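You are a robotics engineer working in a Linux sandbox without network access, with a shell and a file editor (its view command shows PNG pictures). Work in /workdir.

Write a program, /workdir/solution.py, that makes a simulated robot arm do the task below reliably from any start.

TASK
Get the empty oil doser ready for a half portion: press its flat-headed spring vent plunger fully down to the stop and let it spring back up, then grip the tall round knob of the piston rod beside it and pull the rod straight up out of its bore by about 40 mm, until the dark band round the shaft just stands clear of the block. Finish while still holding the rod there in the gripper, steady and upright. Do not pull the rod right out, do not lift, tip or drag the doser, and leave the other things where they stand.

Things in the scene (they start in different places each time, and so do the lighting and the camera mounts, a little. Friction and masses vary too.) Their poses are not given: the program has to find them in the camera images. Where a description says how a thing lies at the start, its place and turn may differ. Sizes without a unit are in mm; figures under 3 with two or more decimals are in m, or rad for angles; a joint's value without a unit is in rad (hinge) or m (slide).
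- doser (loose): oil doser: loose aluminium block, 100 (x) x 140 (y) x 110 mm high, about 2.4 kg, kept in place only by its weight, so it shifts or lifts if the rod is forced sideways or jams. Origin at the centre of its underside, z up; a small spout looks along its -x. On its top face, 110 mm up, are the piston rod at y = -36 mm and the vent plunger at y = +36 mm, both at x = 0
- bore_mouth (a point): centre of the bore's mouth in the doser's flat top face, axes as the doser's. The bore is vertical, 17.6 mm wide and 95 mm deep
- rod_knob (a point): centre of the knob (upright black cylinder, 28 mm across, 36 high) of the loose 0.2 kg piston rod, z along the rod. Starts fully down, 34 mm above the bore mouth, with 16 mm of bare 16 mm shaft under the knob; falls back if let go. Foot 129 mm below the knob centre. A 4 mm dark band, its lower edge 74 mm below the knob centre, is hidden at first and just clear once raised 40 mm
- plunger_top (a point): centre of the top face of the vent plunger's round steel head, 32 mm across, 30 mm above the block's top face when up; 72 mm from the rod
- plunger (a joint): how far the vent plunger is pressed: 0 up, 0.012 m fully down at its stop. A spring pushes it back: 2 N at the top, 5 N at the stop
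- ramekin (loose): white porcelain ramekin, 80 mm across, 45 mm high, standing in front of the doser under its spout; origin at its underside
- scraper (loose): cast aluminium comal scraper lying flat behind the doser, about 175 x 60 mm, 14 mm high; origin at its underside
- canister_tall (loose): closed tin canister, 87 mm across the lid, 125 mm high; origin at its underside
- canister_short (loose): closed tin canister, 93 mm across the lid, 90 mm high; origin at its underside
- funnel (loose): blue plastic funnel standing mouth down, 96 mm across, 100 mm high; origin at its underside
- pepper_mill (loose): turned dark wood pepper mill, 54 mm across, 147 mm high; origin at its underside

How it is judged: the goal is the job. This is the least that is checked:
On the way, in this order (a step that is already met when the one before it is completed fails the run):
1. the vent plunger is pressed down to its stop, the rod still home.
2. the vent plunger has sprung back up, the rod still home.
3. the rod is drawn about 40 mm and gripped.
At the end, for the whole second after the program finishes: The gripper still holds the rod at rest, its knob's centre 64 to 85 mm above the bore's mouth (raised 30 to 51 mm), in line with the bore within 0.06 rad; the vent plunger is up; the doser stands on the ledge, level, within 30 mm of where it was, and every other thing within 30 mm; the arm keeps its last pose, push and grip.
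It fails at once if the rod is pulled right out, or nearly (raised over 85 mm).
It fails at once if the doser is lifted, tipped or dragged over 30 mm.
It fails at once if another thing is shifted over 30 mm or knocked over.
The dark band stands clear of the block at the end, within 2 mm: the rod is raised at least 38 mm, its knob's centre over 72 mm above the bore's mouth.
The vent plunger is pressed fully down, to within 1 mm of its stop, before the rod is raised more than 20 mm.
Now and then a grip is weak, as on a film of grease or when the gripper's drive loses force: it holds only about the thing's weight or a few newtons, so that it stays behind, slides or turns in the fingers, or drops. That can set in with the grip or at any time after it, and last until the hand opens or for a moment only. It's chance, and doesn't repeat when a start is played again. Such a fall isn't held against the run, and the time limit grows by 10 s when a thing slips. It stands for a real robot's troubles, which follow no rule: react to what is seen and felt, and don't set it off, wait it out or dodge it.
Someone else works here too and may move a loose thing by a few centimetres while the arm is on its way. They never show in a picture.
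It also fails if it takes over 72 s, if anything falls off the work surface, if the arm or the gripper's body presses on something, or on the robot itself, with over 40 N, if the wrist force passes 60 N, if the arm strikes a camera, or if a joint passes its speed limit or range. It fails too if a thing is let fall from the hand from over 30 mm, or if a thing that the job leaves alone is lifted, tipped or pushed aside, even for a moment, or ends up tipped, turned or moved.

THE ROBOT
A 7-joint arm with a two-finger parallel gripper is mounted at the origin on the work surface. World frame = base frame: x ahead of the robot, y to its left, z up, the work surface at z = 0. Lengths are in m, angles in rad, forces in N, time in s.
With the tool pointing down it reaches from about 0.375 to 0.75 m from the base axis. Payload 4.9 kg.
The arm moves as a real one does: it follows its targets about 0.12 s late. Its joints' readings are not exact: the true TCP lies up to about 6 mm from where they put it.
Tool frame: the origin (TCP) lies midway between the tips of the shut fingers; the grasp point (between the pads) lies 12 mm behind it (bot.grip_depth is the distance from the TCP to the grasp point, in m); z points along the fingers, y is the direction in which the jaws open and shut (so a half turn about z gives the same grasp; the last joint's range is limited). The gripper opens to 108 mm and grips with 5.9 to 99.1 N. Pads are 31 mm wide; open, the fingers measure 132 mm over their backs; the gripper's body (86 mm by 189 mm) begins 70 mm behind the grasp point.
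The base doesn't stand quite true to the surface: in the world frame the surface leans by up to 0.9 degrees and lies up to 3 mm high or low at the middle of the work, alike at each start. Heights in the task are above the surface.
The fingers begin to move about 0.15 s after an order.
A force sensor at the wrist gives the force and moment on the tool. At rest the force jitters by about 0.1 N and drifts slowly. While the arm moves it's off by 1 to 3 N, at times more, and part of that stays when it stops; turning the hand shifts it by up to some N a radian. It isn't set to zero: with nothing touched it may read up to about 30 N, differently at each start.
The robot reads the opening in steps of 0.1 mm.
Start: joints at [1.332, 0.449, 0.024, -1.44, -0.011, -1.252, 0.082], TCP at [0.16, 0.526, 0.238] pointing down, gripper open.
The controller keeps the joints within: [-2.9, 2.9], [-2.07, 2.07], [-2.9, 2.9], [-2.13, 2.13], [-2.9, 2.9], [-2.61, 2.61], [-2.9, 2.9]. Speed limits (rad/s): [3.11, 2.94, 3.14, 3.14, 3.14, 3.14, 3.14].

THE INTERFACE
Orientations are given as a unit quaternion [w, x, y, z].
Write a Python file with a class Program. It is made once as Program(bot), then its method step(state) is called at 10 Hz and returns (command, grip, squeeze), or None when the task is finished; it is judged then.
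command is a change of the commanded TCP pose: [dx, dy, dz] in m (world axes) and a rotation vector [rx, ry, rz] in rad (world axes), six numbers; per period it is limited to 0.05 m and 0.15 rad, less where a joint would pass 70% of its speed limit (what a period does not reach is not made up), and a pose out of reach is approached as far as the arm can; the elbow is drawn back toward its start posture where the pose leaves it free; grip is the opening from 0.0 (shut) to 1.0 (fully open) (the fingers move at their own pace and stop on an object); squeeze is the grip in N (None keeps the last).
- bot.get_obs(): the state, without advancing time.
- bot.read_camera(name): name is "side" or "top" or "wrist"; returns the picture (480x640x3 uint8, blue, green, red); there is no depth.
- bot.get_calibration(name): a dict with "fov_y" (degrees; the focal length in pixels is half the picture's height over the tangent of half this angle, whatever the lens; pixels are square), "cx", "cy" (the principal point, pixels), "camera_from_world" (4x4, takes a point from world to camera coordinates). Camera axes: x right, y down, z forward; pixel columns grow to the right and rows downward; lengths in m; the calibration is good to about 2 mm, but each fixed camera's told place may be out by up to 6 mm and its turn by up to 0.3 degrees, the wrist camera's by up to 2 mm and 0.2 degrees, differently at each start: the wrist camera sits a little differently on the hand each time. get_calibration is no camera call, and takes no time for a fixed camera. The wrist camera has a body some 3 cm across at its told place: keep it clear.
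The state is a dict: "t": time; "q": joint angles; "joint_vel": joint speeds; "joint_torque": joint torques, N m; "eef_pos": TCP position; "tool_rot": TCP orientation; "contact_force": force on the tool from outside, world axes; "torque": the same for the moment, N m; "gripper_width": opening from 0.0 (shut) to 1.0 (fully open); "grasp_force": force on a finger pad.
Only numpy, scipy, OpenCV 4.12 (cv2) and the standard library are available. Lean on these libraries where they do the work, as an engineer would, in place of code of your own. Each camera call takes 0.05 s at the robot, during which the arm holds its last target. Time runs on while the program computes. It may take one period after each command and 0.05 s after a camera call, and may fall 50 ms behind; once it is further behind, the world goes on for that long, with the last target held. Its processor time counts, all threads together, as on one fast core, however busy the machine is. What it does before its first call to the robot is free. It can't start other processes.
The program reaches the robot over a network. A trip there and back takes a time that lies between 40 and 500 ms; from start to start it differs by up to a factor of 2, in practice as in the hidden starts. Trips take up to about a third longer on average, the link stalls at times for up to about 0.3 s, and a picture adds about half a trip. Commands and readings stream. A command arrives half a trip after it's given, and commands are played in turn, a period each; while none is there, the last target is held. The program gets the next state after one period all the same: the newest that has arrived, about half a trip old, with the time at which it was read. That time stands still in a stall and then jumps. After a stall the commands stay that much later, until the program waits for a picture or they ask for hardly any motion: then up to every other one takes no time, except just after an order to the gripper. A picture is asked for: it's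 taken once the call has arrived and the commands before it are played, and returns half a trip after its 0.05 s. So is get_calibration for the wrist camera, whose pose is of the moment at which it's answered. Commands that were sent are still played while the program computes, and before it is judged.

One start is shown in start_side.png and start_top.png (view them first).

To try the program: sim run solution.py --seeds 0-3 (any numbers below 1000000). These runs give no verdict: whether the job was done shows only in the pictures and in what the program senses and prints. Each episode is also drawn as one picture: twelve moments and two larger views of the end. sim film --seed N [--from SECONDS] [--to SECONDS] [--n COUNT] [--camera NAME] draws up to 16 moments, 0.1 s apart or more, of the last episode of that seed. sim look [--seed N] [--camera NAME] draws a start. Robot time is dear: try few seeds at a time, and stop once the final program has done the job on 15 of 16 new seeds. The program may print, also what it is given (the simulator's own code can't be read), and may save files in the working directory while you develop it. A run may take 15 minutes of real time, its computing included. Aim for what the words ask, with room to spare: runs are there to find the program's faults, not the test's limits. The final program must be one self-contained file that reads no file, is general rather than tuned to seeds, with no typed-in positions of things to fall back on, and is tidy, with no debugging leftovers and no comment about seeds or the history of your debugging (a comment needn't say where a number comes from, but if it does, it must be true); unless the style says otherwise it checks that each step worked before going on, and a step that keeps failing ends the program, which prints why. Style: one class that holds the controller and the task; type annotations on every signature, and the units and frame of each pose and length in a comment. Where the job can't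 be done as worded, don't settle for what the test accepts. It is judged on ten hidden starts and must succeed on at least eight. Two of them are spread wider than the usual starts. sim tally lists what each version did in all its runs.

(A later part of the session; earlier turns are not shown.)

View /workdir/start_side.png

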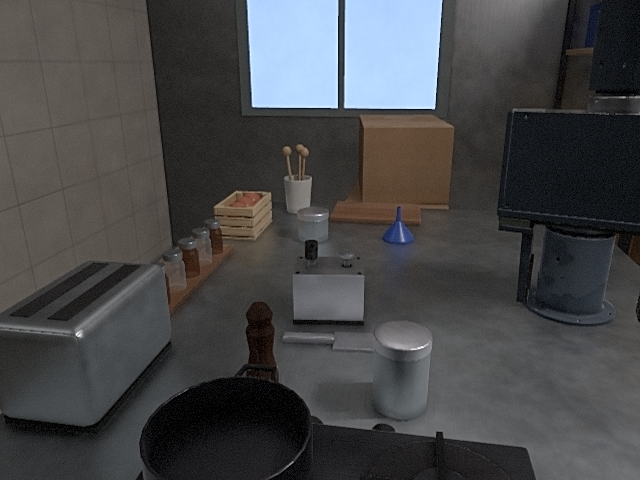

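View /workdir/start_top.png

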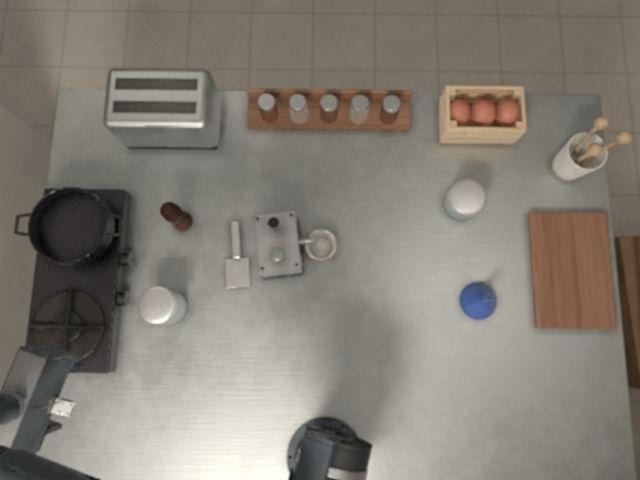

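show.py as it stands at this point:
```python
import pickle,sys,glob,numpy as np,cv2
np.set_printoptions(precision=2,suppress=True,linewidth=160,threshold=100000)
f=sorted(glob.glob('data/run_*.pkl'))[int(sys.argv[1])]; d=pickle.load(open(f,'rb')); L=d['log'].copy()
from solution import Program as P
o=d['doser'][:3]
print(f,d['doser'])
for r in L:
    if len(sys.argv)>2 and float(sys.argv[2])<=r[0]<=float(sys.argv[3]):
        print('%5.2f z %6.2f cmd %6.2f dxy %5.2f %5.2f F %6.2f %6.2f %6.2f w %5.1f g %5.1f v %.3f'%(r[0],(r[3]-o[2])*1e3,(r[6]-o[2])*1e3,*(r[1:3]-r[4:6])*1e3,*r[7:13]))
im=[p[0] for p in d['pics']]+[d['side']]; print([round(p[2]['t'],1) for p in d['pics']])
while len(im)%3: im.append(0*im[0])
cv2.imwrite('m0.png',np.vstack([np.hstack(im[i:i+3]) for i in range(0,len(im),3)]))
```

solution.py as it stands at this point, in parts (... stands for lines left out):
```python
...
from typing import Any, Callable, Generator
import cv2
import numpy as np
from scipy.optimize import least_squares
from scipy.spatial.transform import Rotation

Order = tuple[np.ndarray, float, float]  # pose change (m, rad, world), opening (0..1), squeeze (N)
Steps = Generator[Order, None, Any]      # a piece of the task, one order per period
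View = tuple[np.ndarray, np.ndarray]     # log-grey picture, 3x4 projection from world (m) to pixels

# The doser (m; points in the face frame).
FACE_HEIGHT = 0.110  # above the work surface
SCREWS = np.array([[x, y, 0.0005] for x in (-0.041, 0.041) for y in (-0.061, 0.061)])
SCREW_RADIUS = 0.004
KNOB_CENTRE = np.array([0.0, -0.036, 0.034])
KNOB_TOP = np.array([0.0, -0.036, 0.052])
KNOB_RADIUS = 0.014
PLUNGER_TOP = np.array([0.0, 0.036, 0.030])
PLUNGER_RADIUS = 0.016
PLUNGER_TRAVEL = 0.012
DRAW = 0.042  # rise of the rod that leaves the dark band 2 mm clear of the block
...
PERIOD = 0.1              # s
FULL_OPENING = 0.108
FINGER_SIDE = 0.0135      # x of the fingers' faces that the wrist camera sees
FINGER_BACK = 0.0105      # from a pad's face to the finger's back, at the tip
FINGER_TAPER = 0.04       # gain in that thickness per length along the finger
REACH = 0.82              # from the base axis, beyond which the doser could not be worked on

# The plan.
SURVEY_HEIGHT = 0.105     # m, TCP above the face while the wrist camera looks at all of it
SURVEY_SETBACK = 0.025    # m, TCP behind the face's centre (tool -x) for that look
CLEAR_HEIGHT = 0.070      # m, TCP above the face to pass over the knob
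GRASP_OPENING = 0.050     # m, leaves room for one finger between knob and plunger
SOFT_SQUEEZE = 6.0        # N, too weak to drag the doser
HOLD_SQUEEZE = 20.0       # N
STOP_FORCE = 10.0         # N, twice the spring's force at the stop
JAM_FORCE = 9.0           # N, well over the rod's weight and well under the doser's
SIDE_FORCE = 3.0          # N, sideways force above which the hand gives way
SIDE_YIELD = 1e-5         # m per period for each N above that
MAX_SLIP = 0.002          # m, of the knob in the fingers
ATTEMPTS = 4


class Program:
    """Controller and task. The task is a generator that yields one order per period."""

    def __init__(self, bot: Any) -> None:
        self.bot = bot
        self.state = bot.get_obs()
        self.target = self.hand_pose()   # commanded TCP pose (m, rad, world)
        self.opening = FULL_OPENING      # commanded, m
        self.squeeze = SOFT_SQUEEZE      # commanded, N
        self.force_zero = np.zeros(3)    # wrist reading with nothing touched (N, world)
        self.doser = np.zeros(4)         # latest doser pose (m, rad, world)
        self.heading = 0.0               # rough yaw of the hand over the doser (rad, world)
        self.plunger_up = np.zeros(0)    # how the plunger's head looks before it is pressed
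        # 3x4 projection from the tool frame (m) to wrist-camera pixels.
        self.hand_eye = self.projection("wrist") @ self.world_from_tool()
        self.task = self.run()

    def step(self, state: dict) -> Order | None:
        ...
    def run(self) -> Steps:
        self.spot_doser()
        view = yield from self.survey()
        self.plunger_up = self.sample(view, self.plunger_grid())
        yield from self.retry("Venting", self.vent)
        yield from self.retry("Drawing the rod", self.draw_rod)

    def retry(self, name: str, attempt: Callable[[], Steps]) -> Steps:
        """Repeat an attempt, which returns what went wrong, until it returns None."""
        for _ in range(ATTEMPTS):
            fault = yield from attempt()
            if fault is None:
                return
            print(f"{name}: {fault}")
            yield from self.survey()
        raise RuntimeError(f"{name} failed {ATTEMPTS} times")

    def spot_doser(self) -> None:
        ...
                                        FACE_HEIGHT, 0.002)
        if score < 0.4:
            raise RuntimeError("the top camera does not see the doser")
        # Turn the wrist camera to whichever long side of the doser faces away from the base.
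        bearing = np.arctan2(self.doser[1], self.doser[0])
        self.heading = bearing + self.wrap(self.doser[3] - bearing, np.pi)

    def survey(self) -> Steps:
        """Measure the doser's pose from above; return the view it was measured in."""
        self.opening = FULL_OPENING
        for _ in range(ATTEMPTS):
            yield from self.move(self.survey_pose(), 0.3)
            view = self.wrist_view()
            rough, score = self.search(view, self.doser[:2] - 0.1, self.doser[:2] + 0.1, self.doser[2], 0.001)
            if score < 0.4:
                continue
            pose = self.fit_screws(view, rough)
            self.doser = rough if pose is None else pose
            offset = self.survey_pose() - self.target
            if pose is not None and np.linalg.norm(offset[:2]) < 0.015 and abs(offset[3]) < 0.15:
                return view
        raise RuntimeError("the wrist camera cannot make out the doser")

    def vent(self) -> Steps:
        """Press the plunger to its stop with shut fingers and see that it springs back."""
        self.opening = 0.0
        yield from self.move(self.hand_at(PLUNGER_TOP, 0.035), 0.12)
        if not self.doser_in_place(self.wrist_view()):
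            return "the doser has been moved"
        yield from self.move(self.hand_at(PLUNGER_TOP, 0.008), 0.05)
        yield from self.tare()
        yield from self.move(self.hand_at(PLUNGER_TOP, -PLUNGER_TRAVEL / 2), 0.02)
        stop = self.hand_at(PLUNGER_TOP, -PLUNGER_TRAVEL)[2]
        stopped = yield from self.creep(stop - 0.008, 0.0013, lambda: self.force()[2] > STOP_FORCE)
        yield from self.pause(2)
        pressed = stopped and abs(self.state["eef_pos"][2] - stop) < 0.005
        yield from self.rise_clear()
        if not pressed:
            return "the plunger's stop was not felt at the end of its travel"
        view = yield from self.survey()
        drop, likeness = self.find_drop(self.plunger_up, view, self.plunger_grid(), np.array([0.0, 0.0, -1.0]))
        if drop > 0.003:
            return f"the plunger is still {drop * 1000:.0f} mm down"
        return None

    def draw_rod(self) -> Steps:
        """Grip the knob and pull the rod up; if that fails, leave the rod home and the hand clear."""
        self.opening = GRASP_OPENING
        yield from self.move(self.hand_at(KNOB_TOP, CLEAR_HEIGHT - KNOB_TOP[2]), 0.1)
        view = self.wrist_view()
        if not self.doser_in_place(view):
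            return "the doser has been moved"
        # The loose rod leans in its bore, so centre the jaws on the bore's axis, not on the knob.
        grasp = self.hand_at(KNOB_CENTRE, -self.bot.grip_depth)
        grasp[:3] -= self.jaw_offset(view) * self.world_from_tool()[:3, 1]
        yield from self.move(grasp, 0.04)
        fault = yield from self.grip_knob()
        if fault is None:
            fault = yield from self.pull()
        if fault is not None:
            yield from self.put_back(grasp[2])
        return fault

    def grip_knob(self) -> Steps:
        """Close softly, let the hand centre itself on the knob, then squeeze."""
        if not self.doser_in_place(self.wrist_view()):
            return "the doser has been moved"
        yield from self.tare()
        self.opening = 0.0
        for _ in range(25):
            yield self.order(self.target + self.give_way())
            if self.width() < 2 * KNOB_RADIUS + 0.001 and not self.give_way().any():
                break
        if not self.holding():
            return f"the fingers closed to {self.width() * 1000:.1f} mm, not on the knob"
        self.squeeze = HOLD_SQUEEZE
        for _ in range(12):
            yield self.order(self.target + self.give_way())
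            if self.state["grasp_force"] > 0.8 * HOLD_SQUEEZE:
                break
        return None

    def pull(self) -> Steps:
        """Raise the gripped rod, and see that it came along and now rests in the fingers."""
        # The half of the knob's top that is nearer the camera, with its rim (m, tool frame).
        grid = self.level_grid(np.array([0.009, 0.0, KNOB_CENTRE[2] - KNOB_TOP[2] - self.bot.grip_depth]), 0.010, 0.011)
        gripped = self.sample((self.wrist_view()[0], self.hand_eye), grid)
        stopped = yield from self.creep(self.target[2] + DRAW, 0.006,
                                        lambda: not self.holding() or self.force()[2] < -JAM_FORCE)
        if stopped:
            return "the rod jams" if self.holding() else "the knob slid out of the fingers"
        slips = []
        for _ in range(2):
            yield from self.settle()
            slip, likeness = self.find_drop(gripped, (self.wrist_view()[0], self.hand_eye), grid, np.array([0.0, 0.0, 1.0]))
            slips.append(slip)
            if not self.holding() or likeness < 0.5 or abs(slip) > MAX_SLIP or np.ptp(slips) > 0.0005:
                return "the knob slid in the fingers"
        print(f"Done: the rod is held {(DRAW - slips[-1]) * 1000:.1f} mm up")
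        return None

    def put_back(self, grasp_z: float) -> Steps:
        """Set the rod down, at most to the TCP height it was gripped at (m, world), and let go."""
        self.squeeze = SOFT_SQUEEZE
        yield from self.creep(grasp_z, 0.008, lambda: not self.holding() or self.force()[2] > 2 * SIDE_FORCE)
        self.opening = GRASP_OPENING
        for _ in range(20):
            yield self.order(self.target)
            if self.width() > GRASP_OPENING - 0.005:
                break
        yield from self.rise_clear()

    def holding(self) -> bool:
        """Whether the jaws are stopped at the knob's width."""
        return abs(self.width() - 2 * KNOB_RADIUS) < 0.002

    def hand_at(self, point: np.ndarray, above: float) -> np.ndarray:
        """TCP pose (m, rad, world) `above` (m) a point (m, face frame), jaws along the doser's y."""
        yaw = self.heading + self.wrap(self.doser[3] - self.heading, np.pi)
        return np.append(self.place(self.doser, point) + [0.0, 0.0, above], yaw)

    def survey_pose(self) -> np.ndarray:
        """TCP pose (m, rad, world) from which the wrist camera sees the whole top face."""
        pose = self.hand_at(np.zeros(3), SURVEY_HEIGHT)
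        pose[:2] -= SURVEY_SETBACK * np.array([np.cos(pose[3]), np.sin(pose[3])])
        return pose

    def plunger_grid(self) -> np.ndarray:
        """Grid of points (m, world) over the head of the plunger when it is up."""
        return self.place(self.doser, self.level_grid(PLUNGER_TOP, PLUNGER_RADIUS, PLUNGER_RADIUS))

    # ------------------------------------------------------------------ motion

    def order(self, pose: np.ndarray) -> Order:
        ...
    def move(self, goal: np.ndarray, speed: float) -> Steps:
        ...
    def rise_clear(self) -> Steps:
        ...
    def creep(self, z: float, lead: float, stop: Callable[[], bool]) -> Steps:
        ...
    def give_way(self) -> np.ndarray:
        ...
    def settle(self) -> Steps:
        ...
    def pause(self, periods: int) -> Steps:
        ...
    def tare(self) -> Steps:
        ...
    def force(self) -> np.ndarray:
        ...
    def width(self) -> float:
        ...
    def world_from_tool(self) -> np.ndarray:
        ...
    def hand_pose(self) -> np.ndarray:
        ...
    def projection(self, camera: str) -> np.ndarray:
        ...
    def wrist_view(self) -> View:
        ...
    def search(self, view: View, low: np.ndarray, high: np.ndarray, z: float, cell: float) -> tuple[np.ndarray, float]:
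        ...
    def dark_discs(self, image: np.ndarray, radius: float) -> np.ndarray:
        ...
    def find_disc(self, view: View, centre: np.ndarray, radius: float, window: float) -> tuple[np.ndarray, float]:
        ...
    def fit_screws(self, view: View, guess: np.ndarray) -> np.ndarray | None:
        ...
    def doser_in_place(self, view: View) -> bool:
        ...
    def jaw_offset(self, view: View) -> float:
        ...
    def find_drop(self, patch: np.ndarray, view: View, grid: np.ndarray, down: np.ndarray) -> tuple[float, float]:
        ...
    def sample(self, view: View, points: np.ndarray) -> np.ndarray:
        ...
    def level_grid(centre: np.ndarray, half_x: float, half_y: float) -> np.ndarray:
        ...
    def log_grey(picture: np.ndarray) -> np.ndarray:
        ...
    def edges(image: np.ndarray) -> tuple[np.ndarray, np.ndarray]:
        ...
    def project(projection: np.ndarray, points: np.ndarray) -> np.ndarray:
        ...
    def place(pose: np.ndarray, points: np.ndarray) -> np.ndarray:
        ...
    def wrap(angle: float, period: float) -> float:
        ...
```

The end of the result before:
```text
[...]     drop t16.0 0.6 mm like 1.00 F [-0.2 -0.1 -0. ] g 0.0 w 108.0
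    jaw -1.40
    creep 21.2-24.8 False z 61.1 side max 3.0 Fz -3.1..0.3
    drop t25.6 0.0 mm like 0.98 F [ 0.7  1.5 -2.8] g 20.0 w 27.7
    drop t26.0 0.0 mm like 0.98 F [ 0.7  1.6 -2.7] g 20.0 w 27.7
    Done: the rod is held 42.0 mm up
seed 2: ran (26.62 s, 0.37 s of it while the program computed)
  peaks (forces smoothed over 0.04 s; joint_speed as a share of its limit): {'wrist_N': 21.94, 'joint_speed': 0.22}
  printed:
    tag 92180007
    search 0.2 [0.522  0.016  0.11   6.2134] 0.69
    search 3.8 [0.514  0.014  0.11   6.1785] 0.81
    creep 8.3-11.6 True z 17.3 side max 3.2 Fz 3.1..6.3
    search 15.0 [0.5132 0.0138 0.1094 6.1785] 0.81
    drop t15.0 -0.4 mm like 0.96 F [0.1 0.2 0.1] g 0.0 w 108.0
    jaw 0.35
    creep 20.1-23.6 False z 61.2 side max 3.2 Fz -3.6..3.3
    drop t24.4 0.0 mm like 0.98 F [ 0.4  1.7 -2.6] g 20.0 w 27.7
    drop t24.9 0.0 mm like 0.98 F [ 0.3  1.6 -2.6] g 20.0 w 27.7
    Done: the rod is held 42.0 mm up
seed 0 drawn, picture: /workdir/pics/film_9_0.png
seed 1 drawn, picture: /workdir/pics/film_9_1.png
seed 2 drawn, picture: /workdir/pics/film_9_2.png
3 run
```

```bash
cd /workdir; python3 show.py -1 18.5 22.2; python3 show.py -1 10.8 12.8
```

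View /workdir/m0.png

View /workdir/pics/film_9_1.png

```text
data/run_92180007.pkl [0.51 0.01 0.11 6.19]
18.81 z  22.61 cmd  22.50 dxy  0.09  0.30 F  -0.02   0.19   0.34 w  50.0 g   0.0 v 0.001
18.93 z  22.61 cmd  22.50 dxy  0.07  0.27 F   0.00   0.17   0.37 w  50.0 g   0.0 v 0.001
18.97 z  22.59 cmd  22.50 dxy  0.09  0.32 F   0.03   0.13  -0.05 w  50.0 g   0.0 v 0.001
19.15 z  22.59 cmd  22.50 dxy  0.08  0.25 F  -0.08  -0.02   0.02 w  50.0 g   0.0 v 0.003
19.25 z  22.57 cmd  22.50 dxy  0.07  0.23 F  -0.11   0.04  -0.05 w  50.0 g   0.0 v 0.001
19.34 z  22.56 cmd  22.50 dxy  0.05  0.19 F   0.03  -0.05  -0.07 w  50.0 g   0.0 v 0.002
19.44 z  22.53 cmd  22.50 dxy  0.06  0.19 F   0.14  -0.07  -0.17 w  44.6 g   0.0 v 0.002
19.53 z  22.51 cmd  22.50 dxy  0.07  0.19 F   0.11   0.05  -0.17 w  33.5 g   0.0 v 0.001
19.65 z  22.49 cmd  22.50 dxy  0.13  0.38 F  -0.05   0.79   2.85 w  28.0 g   6.0 v 0.003
19.75 z  22.52 cmd  22.50 dxy  0.16  0.36 F  -0.15   1.09   2.93 w  28.0 g   6.0 v 0.001
19.85 z  22.52 cmd  23.70 dxy  0.15  0.32 F  -0.18   1.44   3.30 w  27.7 g  20.0 v 0.002
20.21 z  22.53 cmd  24.90 dxy  0.09  0.30 F   0.20   1.89   0.83 w  27.7 g  20.0 v 0.001
20.34 z  22.57 cmd  26.10 dxy  0.09  0.28 F   0.27   1.80  -0.21 w  27.7 g  20.0 v 0.002
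20.43 z  22.72 cmd  27.30 dxy  0.03  0.30 F   0.37   1.91  -2.92 w  27.7 g  20.0 v 0.015
20.54 z  23.72 cmd  28.50 dxy -0.35  0.35 F   1.19   2.23  -3.64 w  27.7 g  20.0 v 0.028
20.64 z  25.01 cmd  29.70 dxy -0.22  0.31 F   0.87   2.64  -3.29 w  27.7 g  20.0 v 0.032
20.73 z  26.07 cmd  30.90 dxy -0.17  0.28 F   0.97   2.64  -3.45 w  27.7 g  20.0 v 0.031
20.82 z  27.34 cmd  32.10 dxy -0.10  0.30 F   0.20   2.51  -3.17 w  27.7 g  20.0 v 0.031
20.94 z  28.80 cmd  33.30 dxy -0.05  0.27 F   0.38   2.42  -3.37 w  27.7 g  20.0 v 0.029
21.03 z  29.92 cmd  34.50 dxy -0.02  0.24 F   0.61   3.16  -3.24 w  27.7 g  20.0 v 0.030
21.13 z  31.16 cmd  35.70 dxy  0.02  0.23 F   0.34   2.63  -3.45 w  27.7 g  20.0 v 0.029
21.23 z  32.27 cmd  36.90 dxy  0.03  0.22 F  -0.17   3.01  -3.26 w  27.7 g  20.0 v 0.030
21.34 z  33.68 cmd  38.10 dxy  0.05  0.18 F   0.42   2.88  -3.39 w  27.7 g  20.0 v 0.030
21.41 z  34.49 cmd  39.30 dxy  0.07  0.16 F   0.53   2.63  -3.64 w  27.7 g  20.0 v 0.029
21.53 z  36.00 cmd  40.50 dxy  0.08  0.19 F   0.48   2.79  -3.39 w  27.7 g  20.0 v 0.029
21.62 z  37.11 cmd  41.70 dxy  0.08  0.16 F   0.20   2.94  -3.43 w  27.7 g  20.0 v 0.030
21.73 z  38.39 cmd  42.90 dxy  0.08  0.15 F   0.33   2.75  -3.02 w  27.7 g  20.0 v 0.029
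21.84 z  39.71 cmd  44.10 dxy  0.11  0.15 F   0.80   2.30  -3.61 w  27.7 g  20.0 v 0.028
21.93 z  40.82 cmd  45.30 dxy  0.10  0.14 F   0.60   2.30  -3.39 w  27.7 g  20.0 v 0.029
22.03 z  42.02 cmd  46.50 dxy  0.12  0.14 F   0.67   2.35  -3.28 w  27.7 g  20.0 v 0.029
22.14 z  43.31 cmd  47.70 dxy  0.12  0.14 F   0.36   2.61  -3.02 w  27.7 g  20.0 v 0.030
[3.8, 5.5, 15.0, 16.7, 18.8, 20.1, 24.4, 24.9]
data/run_92180007.pkl [0.51 0.01 0.11 6.19]
10.85 z  19.36 cmd  18.06 dxy  0.08  0.07 F  -1.32  -2.26   4.52 w   0.5 g   2.2 v 0.007
10.98 z  19.01 cmd  17.80 dxy  0.11  0.09 F  -1.23  -2.22   4.51 w   0.5 g   2.2 v 0.007
11.06 z  18.84 cmd  17.54 dxy  0.09  0.11 F  -1.34  -2.41   4.65 w   0.5 g   2.3 v 0.006
11.18 z  18.54 cmd  17.28 dxy  0.08  0.09 F  -1.27  -2.45   4.75 w   0.5 g   2.3 v 0.006
11.26 z  18.40 cmd  17.10 dxy  0.10  0.08 F  -1.34  -2.42   4.89 w   0.5 g   2.3 v 0.006
11.38 z  18.06 cmd  16.84 dxy  0.08  0.08 F  -1.44  -2.75   4.87 w   0.5 g   2.4 v 0.007
11.46 z  17.87 cmd  16.58 dxy  0.08  0.09 F  -1.72  -2.64   6.27 w   0.5 g   3.1 v 0.006
11.58 z  17.79 cmd  16.58 dxy  0.09  0.06 F  -2.51  -2.46  10.01 w   0.5 g   5.0 v 0.004
11.68 z  17.75 cmd  16.58 dxy  0.13  0.03 F  -3.35  -2.34  12.84 w   0.5 g   6.4 v 0.005
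11.78 z  17.69 cmd  17.84 dxy  0.13  0.00 F  -3.88  -2.08  15.95 w   0.5 g   7.8 v 0.005
11.88 z  17.64 cmd  21.28 dxy  0.15 -0.01 F  -4.55  -1.96  18.71 w   0.5 g   9.2 v 0.004
11.97 z  17.62 cmd  26.42 dxy  0.16 -0.01 F  -4.95  -1.78  20.13 w   0.5 g   9.9 v 0.004
12.08 z  17.59 cmd  32.78 dxy  0.18 -0.03 F  -5.61  -1.79  21.56 w   0.5 g  10.6 v 0.004
12.18 z  17.75 cmd  39.87 dxy  0.11  0.02 F  -2.18  -1.69  13.12 w   0.5 g   6.5 v 0.010
12.28 z  19.09 cmd  47.20 dxy -0.00  0.11 F   0.88  -2.54   4.35 w   0.5 g   2.2 v 0.078
12.37 z  22.52 cmd  54.28 dxy  0.02  0.14 F   0.98  -1.51   2.98 w   0.5 g   1.7 v 0.128
12.48 z  29.79 cmd  60.64 dxy  0.06  0.32 F   1.28  -2.15   1.35 w   0.5 g   0.8 v 0.163
12.57 z  36.15 cmd  65.78 dxy -0.38  0.74 F   0.35   0.19  -0.72 w   0.5 g   0.0 v 0.171
12.68 z  43.67 cmd  69.23 dxy -0.15  0.68 F  -0.16  -0.07   0.38 w   0.5 g   0.0 v 0.177
12.77 z  50.48 cmd  70.48 dxy  0.04  0.46 F   0.39   0.23   0.31 w   0.5 g   0.0 v 0.172
[3.8, 5.5, 15.0, 16.7, 18.8, 20.1, 24.4, 24.9]
```

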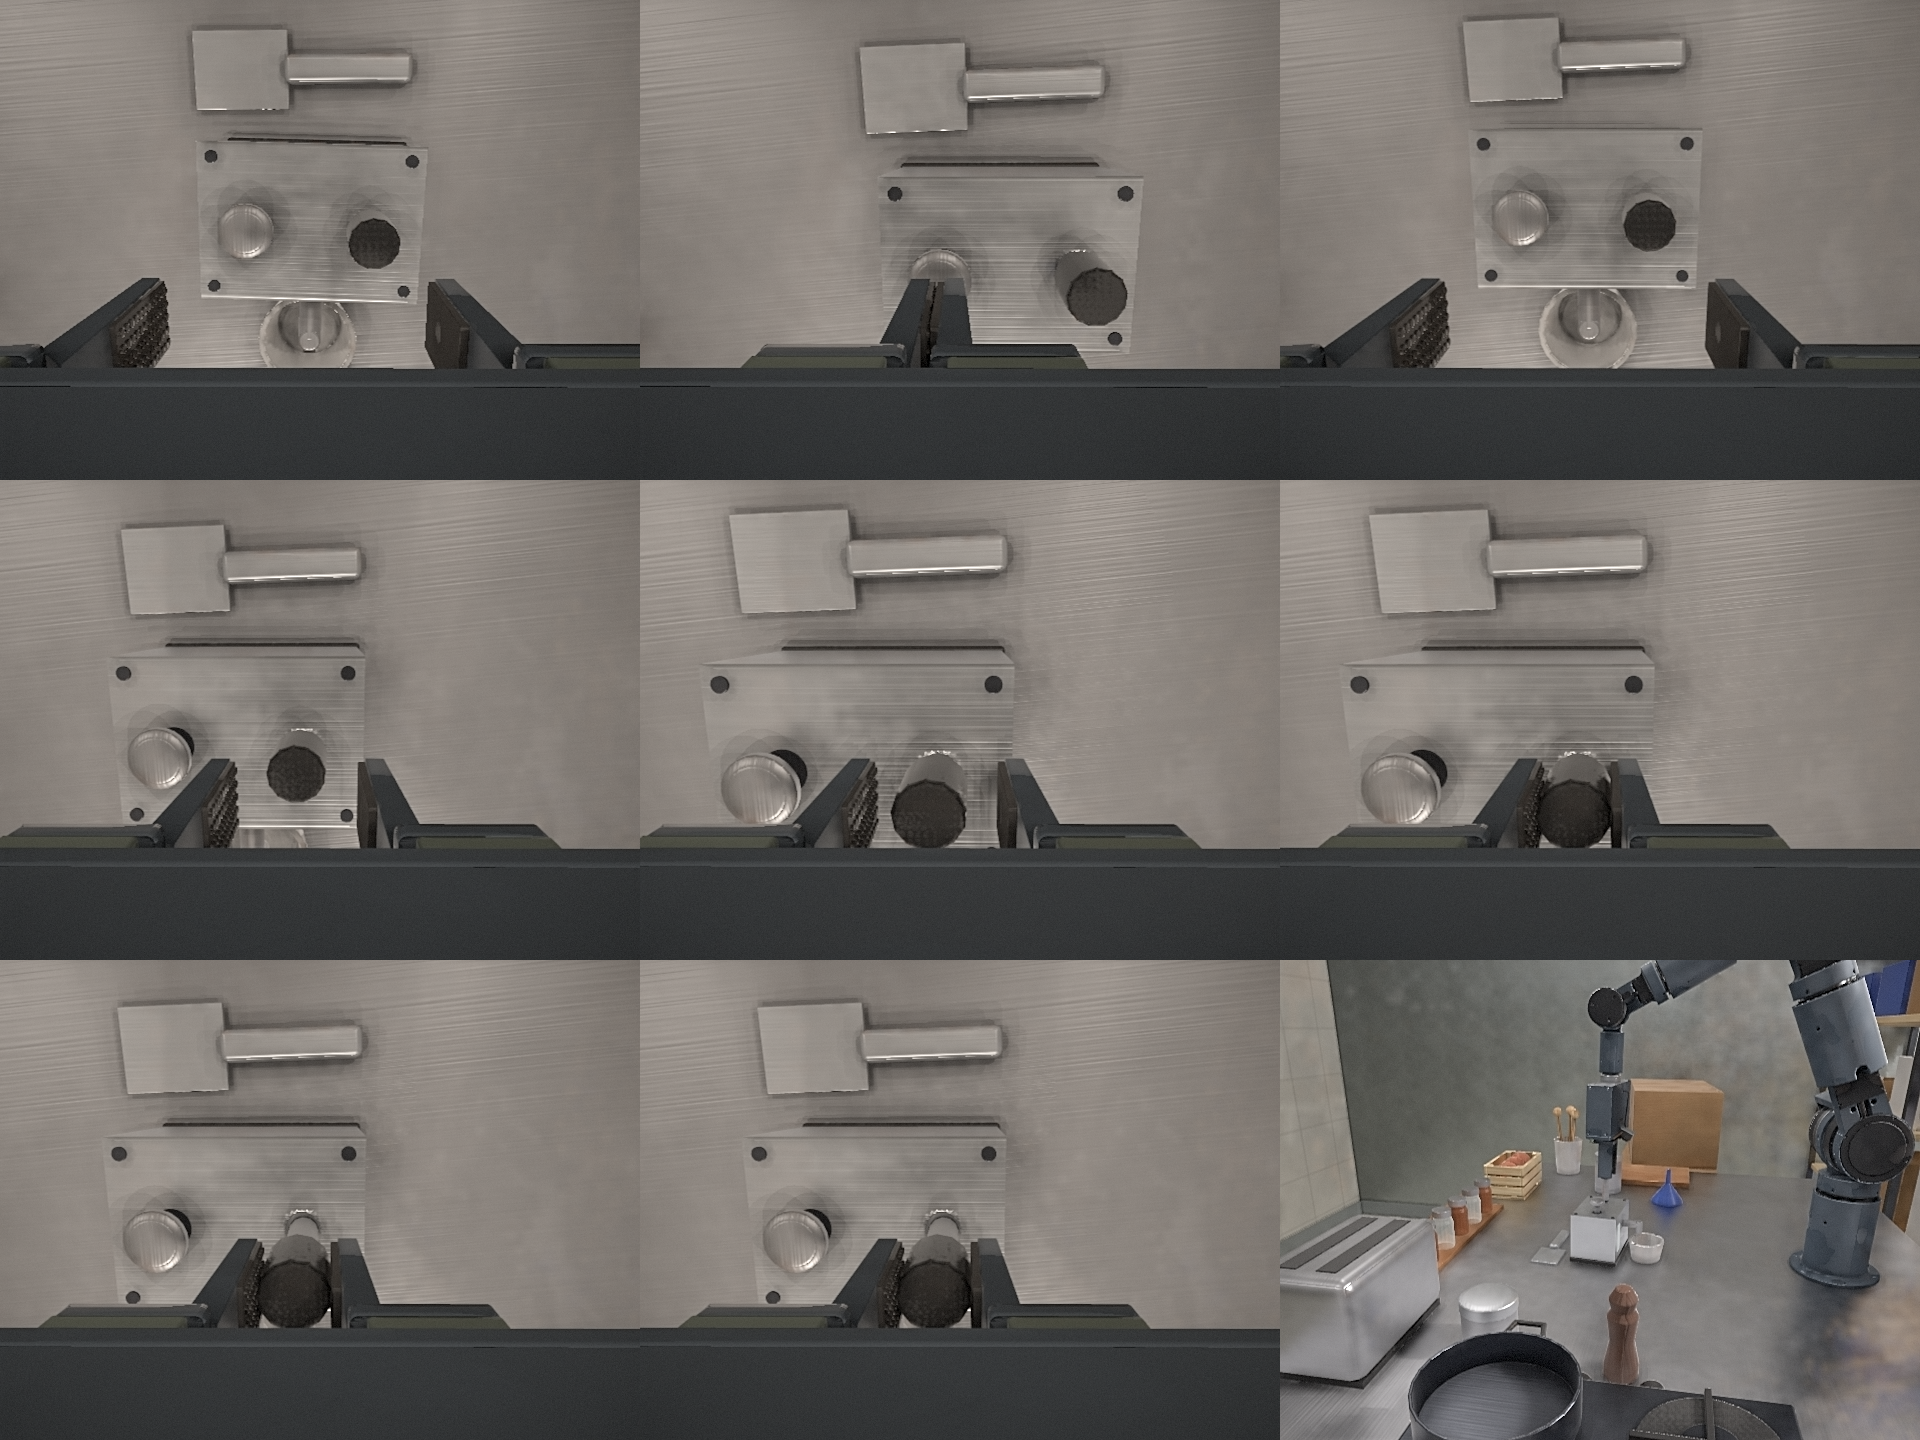

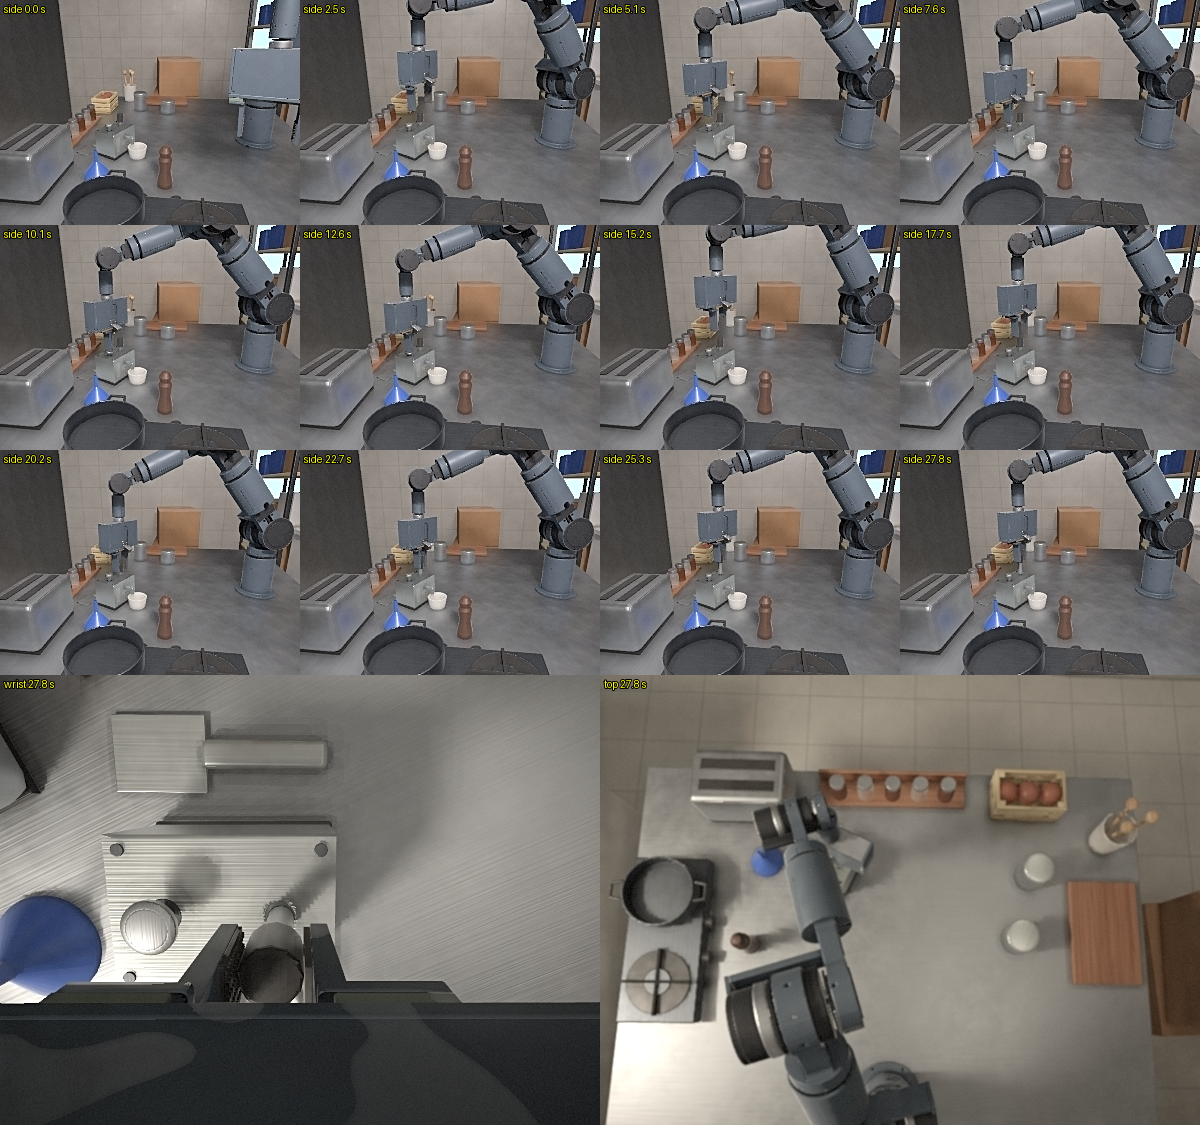

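```bash
cd /workdir; python3 - <<'E'
s=open('solution.py').read()
def rep(a,b):
    global s
    assert s.count(a)==1,a
    s=s.replace(a,b)
rep('''        self.plunger_up = np.zeros(0)    # how the plunger's head looks before it is pressed
''','''        self.overview: View | None = None          # the view the doser's pose was measured in
        self.plunger_up: np.ndarray | None = None  # how the plunger's head looks before it is pressed
''')
rep('''        view = yield from self.survey()
        self.plunger_up = self.sample(view, self.plunger_grid())
        yield from self.retry("V''','''        yield from self.survey()
        yield from self.retry("V''')
a=s.index("    def survey(self)"); b=s.index("    def draw_rod")
s=s[:a]+'''    def survey(self) -> Steps:
        """Measure the doser's pose from above, until it is found near where it was expected."""
        self.opening = FULL_OPENING
        wide = False
        for _ in range(2 * ATTEMPTS):
            yield from self.move(self.survey_pose(wide), 0.3)
            self.overview = self.wrist_view()
            expected = self.doser
            rough, _ = self.search(self.overview, expected[:2] - 0.11, expected[:2] + 0.11, expected[2], 0.001)
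            pose = self.fit_screws(self.overview, rough)
            wide = pose is None and not wide
            if pose is not None:
                self.doser = pose
                turned = self.wrap(pose[3] - expected[3], 2.0 * np.pi)
                if np.linalg.norm((pose - expected)[:2]) < 0.015 and abs(turned) < 0.15:
                    return
        raise RuntimeError("the wrist camera cannot make out the doser")

    def vent(self) -> Steps:
        """Press the plunger to its stop with shut fingers and see that it springs back."""
        self.opening = 0.0
        yield from self.move(self.hand_at(PLUNGER_TOP, 0.035), 0.12)
        if not self.doser_in_place(self.wrist_view()):
            return "the doser has been moved"
        if self.plunger_up is None:
            self.plunger_up = self.sample(self.overview, self.plunger_grid())
        yield from self.move(self.hand_at(PLUNGER_TOP, 0.008), 0.05)
        yield from self.tare()
        yield from self.move(self.hand_at(PLUNGER_TOP, -PLUNGER_TRAVEL / 2), 0.02)
        stop_z = self.hand_at(PLUNGER_TOP, -PLUNGER_TRAVEL)[2]
        stopped = yield from self.creep(stop_z - 0.007, 0.0013, lambda: self.force()[2] > STOP_FORCE)
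        pressed = stopped and abs(self.state["eef_pos"][2] - stop_z) < 0.005
        yield from self.rise_clear()
        if not pressed:
            return "the plunger's stop was not felt at the end of its travel"
        yield from self.survey()
        drop, likeness = self.find_drop(self.plunger_up, self.overview, self.plunger_grid(), -Z_AXIS)
        if likeness < 0.7:
            self.plunger_up = None
            return "the plunger's head is not recognised"
        return f"the plunger is still {drop * 1000:.0f} mm down" if drop > 0.003 else None

'''+s[b:]
rep('''            if self.state["grasp_force"] > 0.8 * HOLD_SQUEEZE:
                break
        return None
''','''            if self.gripping_firmly():
                return None
        return "the grip is weak"
''')
a=s.index("        slips = []"); b=s.index("        self.opening = GRASP_OPENING\n        for _ in range(20)")
s=s[:a]+'''        slips = []
        for _ in range(2):
            yield from self.settle()
            slip, likeness = self.find_drop(gripped, (self.wrist_view()[0], self.hand_eye), grid, Z_AXIS)
            slips.append(slip)
            if not self.gripping_firmly():
                return "the grip has gone weak"
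            if likeness < 0.7 or abs(slip) > MAX_SLIP or np.ptp(slips) > 0.0003:
                return "the knob slid in the fingers"
        print(f"Done: the rod is held {(DRAW - slips[-1]) * 1000:.1f} mm up")
        return None

    def put_back(self, grasp_z: float) -> Steps:
        """Set the rod down, going no lower than the TCP height of the grasp (m, world), and let go."""
        # A rod that has slid lands early; a soft grip on the last stretch lets the fingers slide on.
        for z, squeeze in ((grasp_z + 0.024, self.squeeze), (grasp_z, SOFT_SQUEEZE)):
            self.squeeze = squeeze
            yield from self.creep(min(z, self.target[2]), 0.008,
                                  lambda: not self.holding() or self.force()[2] > LANDING_FORCE)
'''+s[b:]
rep('''    def hand_at(self''','''    def gripping_firmly(self) -> bool:
        return self.holding() and self.state["grasp_force"] > 0.8 * HOLD_SQUEEZE

    def hand_at(self''')
a=s.index("    def survey_pose"); b=s.index("    def plunger_grid")
s=s[:a]+'''    def survey_pose(self, wide: bool) -> np.ndarray:
        """TCP pose (m, rad, world) from which the wrist camera sees the top face, or well round it."""
        height, setback = WIDE_LOOK if wide else CLOSE_LOOK
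        pose = self.hand_at(np.zeros(3), height)
        pose[:2] -= setback * np.array([np.cos(pose[3]), np.sin(pose[3])])
        return pose

'''+s[b:]
a=s.index("SURVEY_HEIGHT ="); b=s.index("CLEAR_HEIGHT =")
s=s[:a]+'''CLOSE_LOOK = (0.105, 0.025)  # m, TCP above the face's centre and behind it (tool -x)
WIDE_LOOK = (0.165, 0.055)   # m, the same, for when the hand hides part of the face
'''+s[b:]
rep("MAX_SLIP = 0.002 ","MAX_SLIP = 0.0015")
rep("SIDE_FORCE = 3.0 ","LANDING_FORCE = 6.0       # N, the lowered rod has met the bottom of its bore\nSIDE_FORCE = 3.0 ")
rep("# The doser (m;","Z_AXIS = np.array([0.0, 0.0, 1.0])\n\n# The doser (m;")
a=s.index("    def pause"); b=s.index("    def tare")
s=s[:a]+s[b:]
open('solution.py','w').write(s)
E
cat > inj.py <<'E'

Dev = Program
class Program(Dev):
    nv=0; npull=0; cnt=0
    def spot_doser(s):
        Dev.spot_doser(s); h=s.heading
        s.doser+= [0.05*np.cos(h+.6),0.05*np.sin(h+.6),0,.3]
    def vent(s):
        s.nv+=1
        if s.nv==1: s.doser=s.doser+[0.015,-0.025,0,0]
        return (yield from Dev.vent(s))
    def pull(s):
        s.npull+=1; s.cnt=0; s.pulling=True
        r=yield from Dev.pull(s); s.pulling=False; return r
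    pulling=False
    def holding(s):
        return True if (s.pulling and s.cnt<18 and s.npull<=2) else Dev.holding(s)
    def order(s,p):
        d,g,q=Dev.order(s,p)
        if s.pulling:
            s.cnt+=1
            if s.npull==1 and 4<=s.cnt<=5 or s.npull==2 and 10<=s.cnt<=11: g=0.0295/0.108
        return d,g,q
E
cat solution.py tail.py inj.py > dev_inj.py; sim run dev_inj.py --seeds 5,8
```

```text
seed 5: stopped at 72.00 s: out of time (72.0 s, 0.86 s of it while the program computed)
  peaks (forces smoothed over 0.04 s; joint_speed as a share of its limit): {'wrist_N': 15.18, 'joint_speed': 0.32}
  printed:
    tag 92181668
    search 0.1 [0.646  0.054  0.11   1.3265] 0.65
    search 4.1 [0.6446 0.0569 0.11   1.3614] 0.69
    search 5.7 [0.6448 0.0563 0.1082 1.3265] 0.81
    Venting: the doser has been moved
    search 9.3 [0.6441 0.0574 0.1078 1.3265] 0.81
    search 10.8 [0.6441 0.0568 0.108  1.3265] 0.81
    creep 15.1-18.0 True z 18.4 side max 4.0 Fz 3.5..7.8
    search 21.1 [0.6441 0.0566 0.1076 1.3265] 0.82
    drop t21.1 0.0 mm like 0.99 F [ 0.1 -0.2  0.1] g 0.0 w 108.0
    jaw -0.00
    creep 27.2-27.2 False z 22.5 side max 0.3 Fz 0.6..0.6
    creep 27.2-27.2 False z 22.5 side max 0.3 Fz 0.6..0.6
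    Drawing the rod: the grip is weak
    search 31.0 [0.6442 0.0565 0.1077 1.3265] 0.81
    jaw -0.05
    creep 36.6-40.9 False z 59.7 side max 0.7 Fz -2.5..0.2
    drop t41.9 2.8 mm like 0.93 F [ 0.   0.5 -2. ] g 20.0 w 27.7
    creep 41.9-43.0 False z 52.3 side max 1.5 Fz -2.2..-1.3
    creep 43.0-44.6 True z 28.9 side max 1.2 Fz -1.9..-1.4
    Drawing the rod: the knob slid in the fingers
    search 48.4 [0.6442 0.0565 0.108  1.3265] 0.82
    jaw -0.05
    creep 53.8-57.9 False z 60.4 side max 0.8 Fz -2.6..-0.2
    drop t58.8 10.2 mm like 0.85 F [ 0.   0.2 -2.6] g 20.0 w 27.6
    creep 58.8-60.0 False z 52.4 side max 1.2 Fz -2.6..-1.5
    creep 60.0-61.3 True z 34.0 side max 0.8 Fz -2.1..-1.5
    Drawing the rod: the knob slid in the fingers
    search 65.1 [0.6442 0.0565 0.1078 1.3265] 0.82
    jaw -0.05
seed 8: ran (67.1 s, 0.64 s of it while the program computed)
  peaks (forces smoothed over 0.04 s; joint_speed as a share of its limit): {'wrist_N': 15.88, 'joint_speed': 0.4}
  printed:
    tag 92181672
    search 0.2 [0.588  0.288  0.11   4.7473] 0.66
    search 3.9 [0.5843 0.2913 0.11   4.7473] 0.70
    search 5.7 [0.5846 0.2909 0.1051 4.7473] 0.83
    Venting: the doser has been moved
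    search 9.4 [0.5842 0.2911 0.1054 4.7473] 0.82
    search 10.8 [0.5844 0.2903 0.1058 4.7473] 0.82
    creep 15.4-19.2 True z 16.9 side max 5.2 Fz 2.8..9.5
    search 22.5 [0.5842 0.29   0.1056 4.7473] 0.83
    drop t22.5 0.2 mm like 0.98 F [ 0.1 -0.1 -0.1] g 0.0 w 108.0
    jaw -0.75
    creep 27.7-31.3 False z 61.6 side max 0.5 Fz -2.6..-0.1
    drop t32.1 6.6 mm like 0.95 F [ 0.4  0.3 -2.1] g 20.0 w 27.7
    creep 32.1-33.3 False z 51.1 side max 0.7 Fz -2.4..-1.3
    creep 33.3-34.7 True z 29.5 side max 0.6 Fz -1.9..-1.2
    Drawing the rod: the knob slid in the fingers
    search 38.5 [0.5844 0.2901 0.1058 4.7473] 0.83
    jaw -0.75
    creep 44.2-48.0 False z 61.4 side max 0.7 Fz -2.6..0.4
    drop t48.8 13.2 mm like 0.92 F [ 0.1 -0.1 -2.1] g 20.0 w 27.6
    creep 48.8-50.0 False z 51.6 side max 0.8 Fz -2.4..-1.7
    creep 50.0-51.1 True z 36.6 side max 0.4 Fz -2.1..-1.3
    Drawing the rod: the knob slid in the fingers
    search 54.8 [0.5843 0.29   0.1054 4.7473] 0.83
    jaw -0.80
    creep 60.2-63.9 False z 60.8 side max 0.5 Fz -2.3..0.9
    drop t64.8 0.0 mm like 0.98 F [ 0.1  0.1 -1.9] g 20.0 w 27.7
    drop t65.3 0.0 mm like 0.98 F [ 0.1  0.  -1.8] g 20.0 w 27.7
    Done: the rod is held 42.0 mm up
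seed 5 drawn, picture: /workdir/pics/film_11_5.png
seed 8 drawn, picture: /workdir/pics/film_11_8.png
2 run
```

```bash
cd /workdir; cat > off2.py <<'E'
import pickle,glob,numpy as np,cv2,sys
from solution import *
np.set_printoptions(precision=2,suppress=True,linewidth=170)
P=Program.__new__(Program)
for fn in sorted(glob.glob('data/run_*.pkl'))[int(sys.argv[1]):]:
    d=pickle.load(open(fn,'rb')); print(fn); ref=None
    for im,M,st,dos,he in d['pics']:
        v=(P.log_grey(im),M); z=(st['eef_pos'][2]-dos[2])*1e3; w=st['gripper_width']*108
        sc=np.array([P.find_disc(v,s,.004,10 if z>90 else 6)[1] for s in P.place(dos,SCREWS)])
        off=np.array([np.linalg.norm(P.find_disc(v,s,.004,6)[0]-P.project(M,s)) for s in P.place(dos,SCREWS)])
        line='t%5.1f z%4.0f w%4.0f '%(st['t'],z,w)+str(sc)+str(off.round(1))
        if z>90:
            fl=dos+[0,0,0,np.pi]
            line+=' knob %.2f flipped %.2f'%tuple(P.find_disc(v,P.place(q,KNOB_TOP),.014,8)[1] for q in (dos,fl))
            line+=' dark %.2f'%(P.sample(v,P.place(dos,P.level_grid(PLUNGER_TOP,.008,.008))).mean()-P.sample(v,P.place(dos,P.level_grid(KNOB_TOP,.008,.008))).mean())
        if 26<w<30:
            g=P.level_grid(np.array([.002,0,-.0295]),.016,.0125)
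            if z<30: ref=P.sample((v[0],he),g)
            else:
                r=[(*P.find_drop(ref,(v[0],he),g+[dx,0,0],Z_AXIS),dx) for dx in np.arange(-.003,.0031,.0002)]
                b=max(r,key=lambda x:x[1]); line+=' 2D slip %.1f like %.3f dx %.1f | 1D %.1f %.3f'%(b[0]*1e3,b[1],b[2]*1e3,r[15][0]*1e3,r[15][1])
        print(line)
E
python3 off2.py 2
```

```text
data/run_92180005.pkl
t  3.7 z 105 w 108 [0.88 0.88 0.89 0.89][8.3 7.4 7.5 6. ] knob 0.76 flipped 0.23 dark 0.98
t  5.5 z  65 w   0 [0.88 0.89 0.8  0.61][1.3 1.3 0.9 1.8]
t 15.0 z 105 w 108 [0.88 0.88 0.89 0.88][0.5 0.7 0.2 0.2] knob 0.75 flipped 0.13 dark 0.96
t 16.7 z  70 w  50 [0.88 0.88 0.88 0.88][0.6 0.7 0.4 0.8]
t 18.6 z  23 w  50 [0.88 0.87 0.26 0.4 ][1.1 0.6 4.9 1.1]
t 20.2 z  23 w  28 [0.88 0.87 0.17 0.36][1.5 0.8 7.  1. ]
t 24.7 z  65 w  28 [0.87 0.88 0.48 0.52][0.8 0.2 2.9 2. ] 2D slip 0.0 like 0.976 dx 0.0 | 1D 0.0 0.976
t 25.1 z  65 w  28 [0.87 0.88 0.43 0.52][0.8 0.2 2.9 1.6] 2D slip 0.0 like 0.977 dx 0.0 | 1D 0.0 0.977
data/run_92180006.pkl
t  3.9 z 105 w 108 [0.81 0.82 0.84 0.82][6.1 7.5 5.8 5.8] knob 0.61 flipped 0.10 dark 0.81
t  5.7 z  65 w   0 [0.79 0.16 0.82 0.79][0.8 6.2 0.6 1. ]
t 16.0 z 105 w 108 [0.81 0.84 0.85 0.81][0.4 0.5 0.2 0.2] knob 0.72 flipped 0.10 dark 0.72
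t 17.5 z  70 w  50 [0.82 0.82 0.82 0.83][1.5 0.6 1.2 0.5]
t 19.6 z  23 w  50 [0.44 0.37 0.83 0.84][2.8 4.5 2.  0.6]
t 21.2 z  23 w  28 [0.25 0.37 0.83 0.83][6.  4.8 2.  0.6]
t 25.6 z  65 w  28 [0.33 0.49 0.81 0.83][0.7 1.2 1.1 0.5] 2D slip 0.0 like 0.972 dx 0.0 | 1D 0.0 0.972
t 26.0 z  65 w  28 [0.3  0.49 0.81 0.83][2.8 1.3 1.1 0.5] 2D slip 0.0 like 0.972 dx 0.0 | 1D 0.0 0.972
data/run_92180007.pkl
t  3.8 z 105 w 108 [0.16 0.88 0.41 0.57][5.7 6.8 6.5 6.3] knob 0.27 flipped 0.19 dark 0.70
t  5.5 z  65 w   0 [0.89 0.22 0.88 0.88][0.8 2.1 0.5 0.8]
t 15.0 z 105 w 108 [0.89 0.89 0.89 0.88][0.4 0.4 0.4 0.4] knob 0.71 flipped 0.24 dark 0.91
t 16.7 z  70 w  50 [0.9  0.88 0.9  0.88][1.5 0.9 1.5 0.6]
t 18.8 z  23 w  50 [0.39 0.31 0.89 0.87][4.  3.5 2.8 1.6]
t 20.1 z  23 w  28 [0.23 0.33 0.89 0.86][6.5 3.6 2.8 1.3]
t 24.4 z  65 w  28 [0.22 0.87 0.89 0.88][3.4 1.2 1.8 0.8] 2D slip 0.0 like 0.983 dx 0.0 | 1D 0.0 0.983
t 24.9 z  65 w  28 [0.25 0.87 0.89 0.88][3.7 1.4 1.8 1. ] 2D slip 0.0 like 0.983 dx 0.0 | 1D 0.0 0.983
data/run_92181672.pkl
t  3.9 z 105 w 108 [0.11 0.33 0.13 0.16][4.9 6.  2.9 7.6] knob 0.07 flipped 0.18 dark 0.06
t  5.7 z 105 w 108 [0.9  0.91 0.9  0.9 ][0.8 0.6 1.  0.2] knob 0.78 flipped 0.21 dark 1.10
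t  7.7 z  65 w   0 [0.11 0.08 0.25 0.3 ][7.6 6.6 6.9 6.6]
t  9.4 z 105 w 108 [0.32 0.19 0.46 0.24][6.3 5.6 4.4 5.3] knob 0.08 flipped 0.09 dark 0.13
t 10.8 z 105 w 108 [0.9  0.91 0.9  0.9 ][0.4 0.6 0.6 0.2] knob 0.75 flipped 0.22 dark 1.11
t 12.6 z  66 w   0 [0.91 0.9  0.59 0.54][1.6 1.2 1.2 0.2]
t 22.5 z 105 w 108 [0.9 0.9 0.9 0.9][0.6 0.2 0.4 0.5] knob 0.76 flipped 0.20 dark 1.11
t 24.1 z  70 w  50 [0.9  0.9  0.9  0.88][0.2 1.  1.  0. ]
t 26.1 z  23 w  50 [0.9  0.9  0.42 0.32][0.5 2.1 5.3 4.8]
t 27.7 z  23 w  28 [0.89 0.9  0.26 0.33][0.6 1.9 3.8 5.8]
t 32.1 z  65 w  28 [0.91 0.91 0.43 0.59][0.  1.2 4.2 0.2] 2D slip 4.6 like 0.812 dx 0.6 | 1D 6.2 0.808
t 38.5 z 105 w 108 [0.91 0.9  0.9  0.9 ][0.5 0.5 0.4 0.2] knob 0.77 flipped 0.19 dark 1.11
t 40.2 z  70 w  50 [0.9  0.9  0.9  0.75][0.  1.  1.  0.5]
t 42.5 z  23 w  50 [0.9  0.9  0.38 0.33][0.5 1.5 6.1 5.8]
t 44.2 z  23 w  28 [0.9  0.9  0.33 0.32][0.6 1.5 5.2 5.3]
t 48.8 z  65 w  28 [0.91 0.91 0.38 0.6 ][0.  0.8 6.5 0.2] 2D slip 14.4 like 0.795 dx -0.4 | 1D 13.4 0.793
t 54.8 z 105 w 108 [0.91 0.9  0.9  0.9 ][0.6 0.  0.4 0.2] knob 0.77 flipped 0.20 dark 1.12
t 56.4 z  70 w  50 [0.9  0.9  0.9  0.76][0.2 1.  1.  0.5]
t 58.5 z  23 w  50 [0.89 0.9  0.39 0.33][0.4 1.8 3.4 3.1]
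t 60.2 z  23 w  28 [0.89 0.9  0.3  0.32][0.4 1.8 4.  3.9]
t 64.8 z  65 w  28 [0.91 0.9  0.4  0.61][0.  1.  5.5 0.2] 2D slip 0.0 like 0.983 dx 0.0 | 1D 0.0 0.983
t 65.3 z  65 w  28 [0.91 0.9  0.43 0.59][0.  1.  2.5 0.2] 2D slip 0.0 like 0.983 dx 0.0 | 1D 0.0 0.983
```

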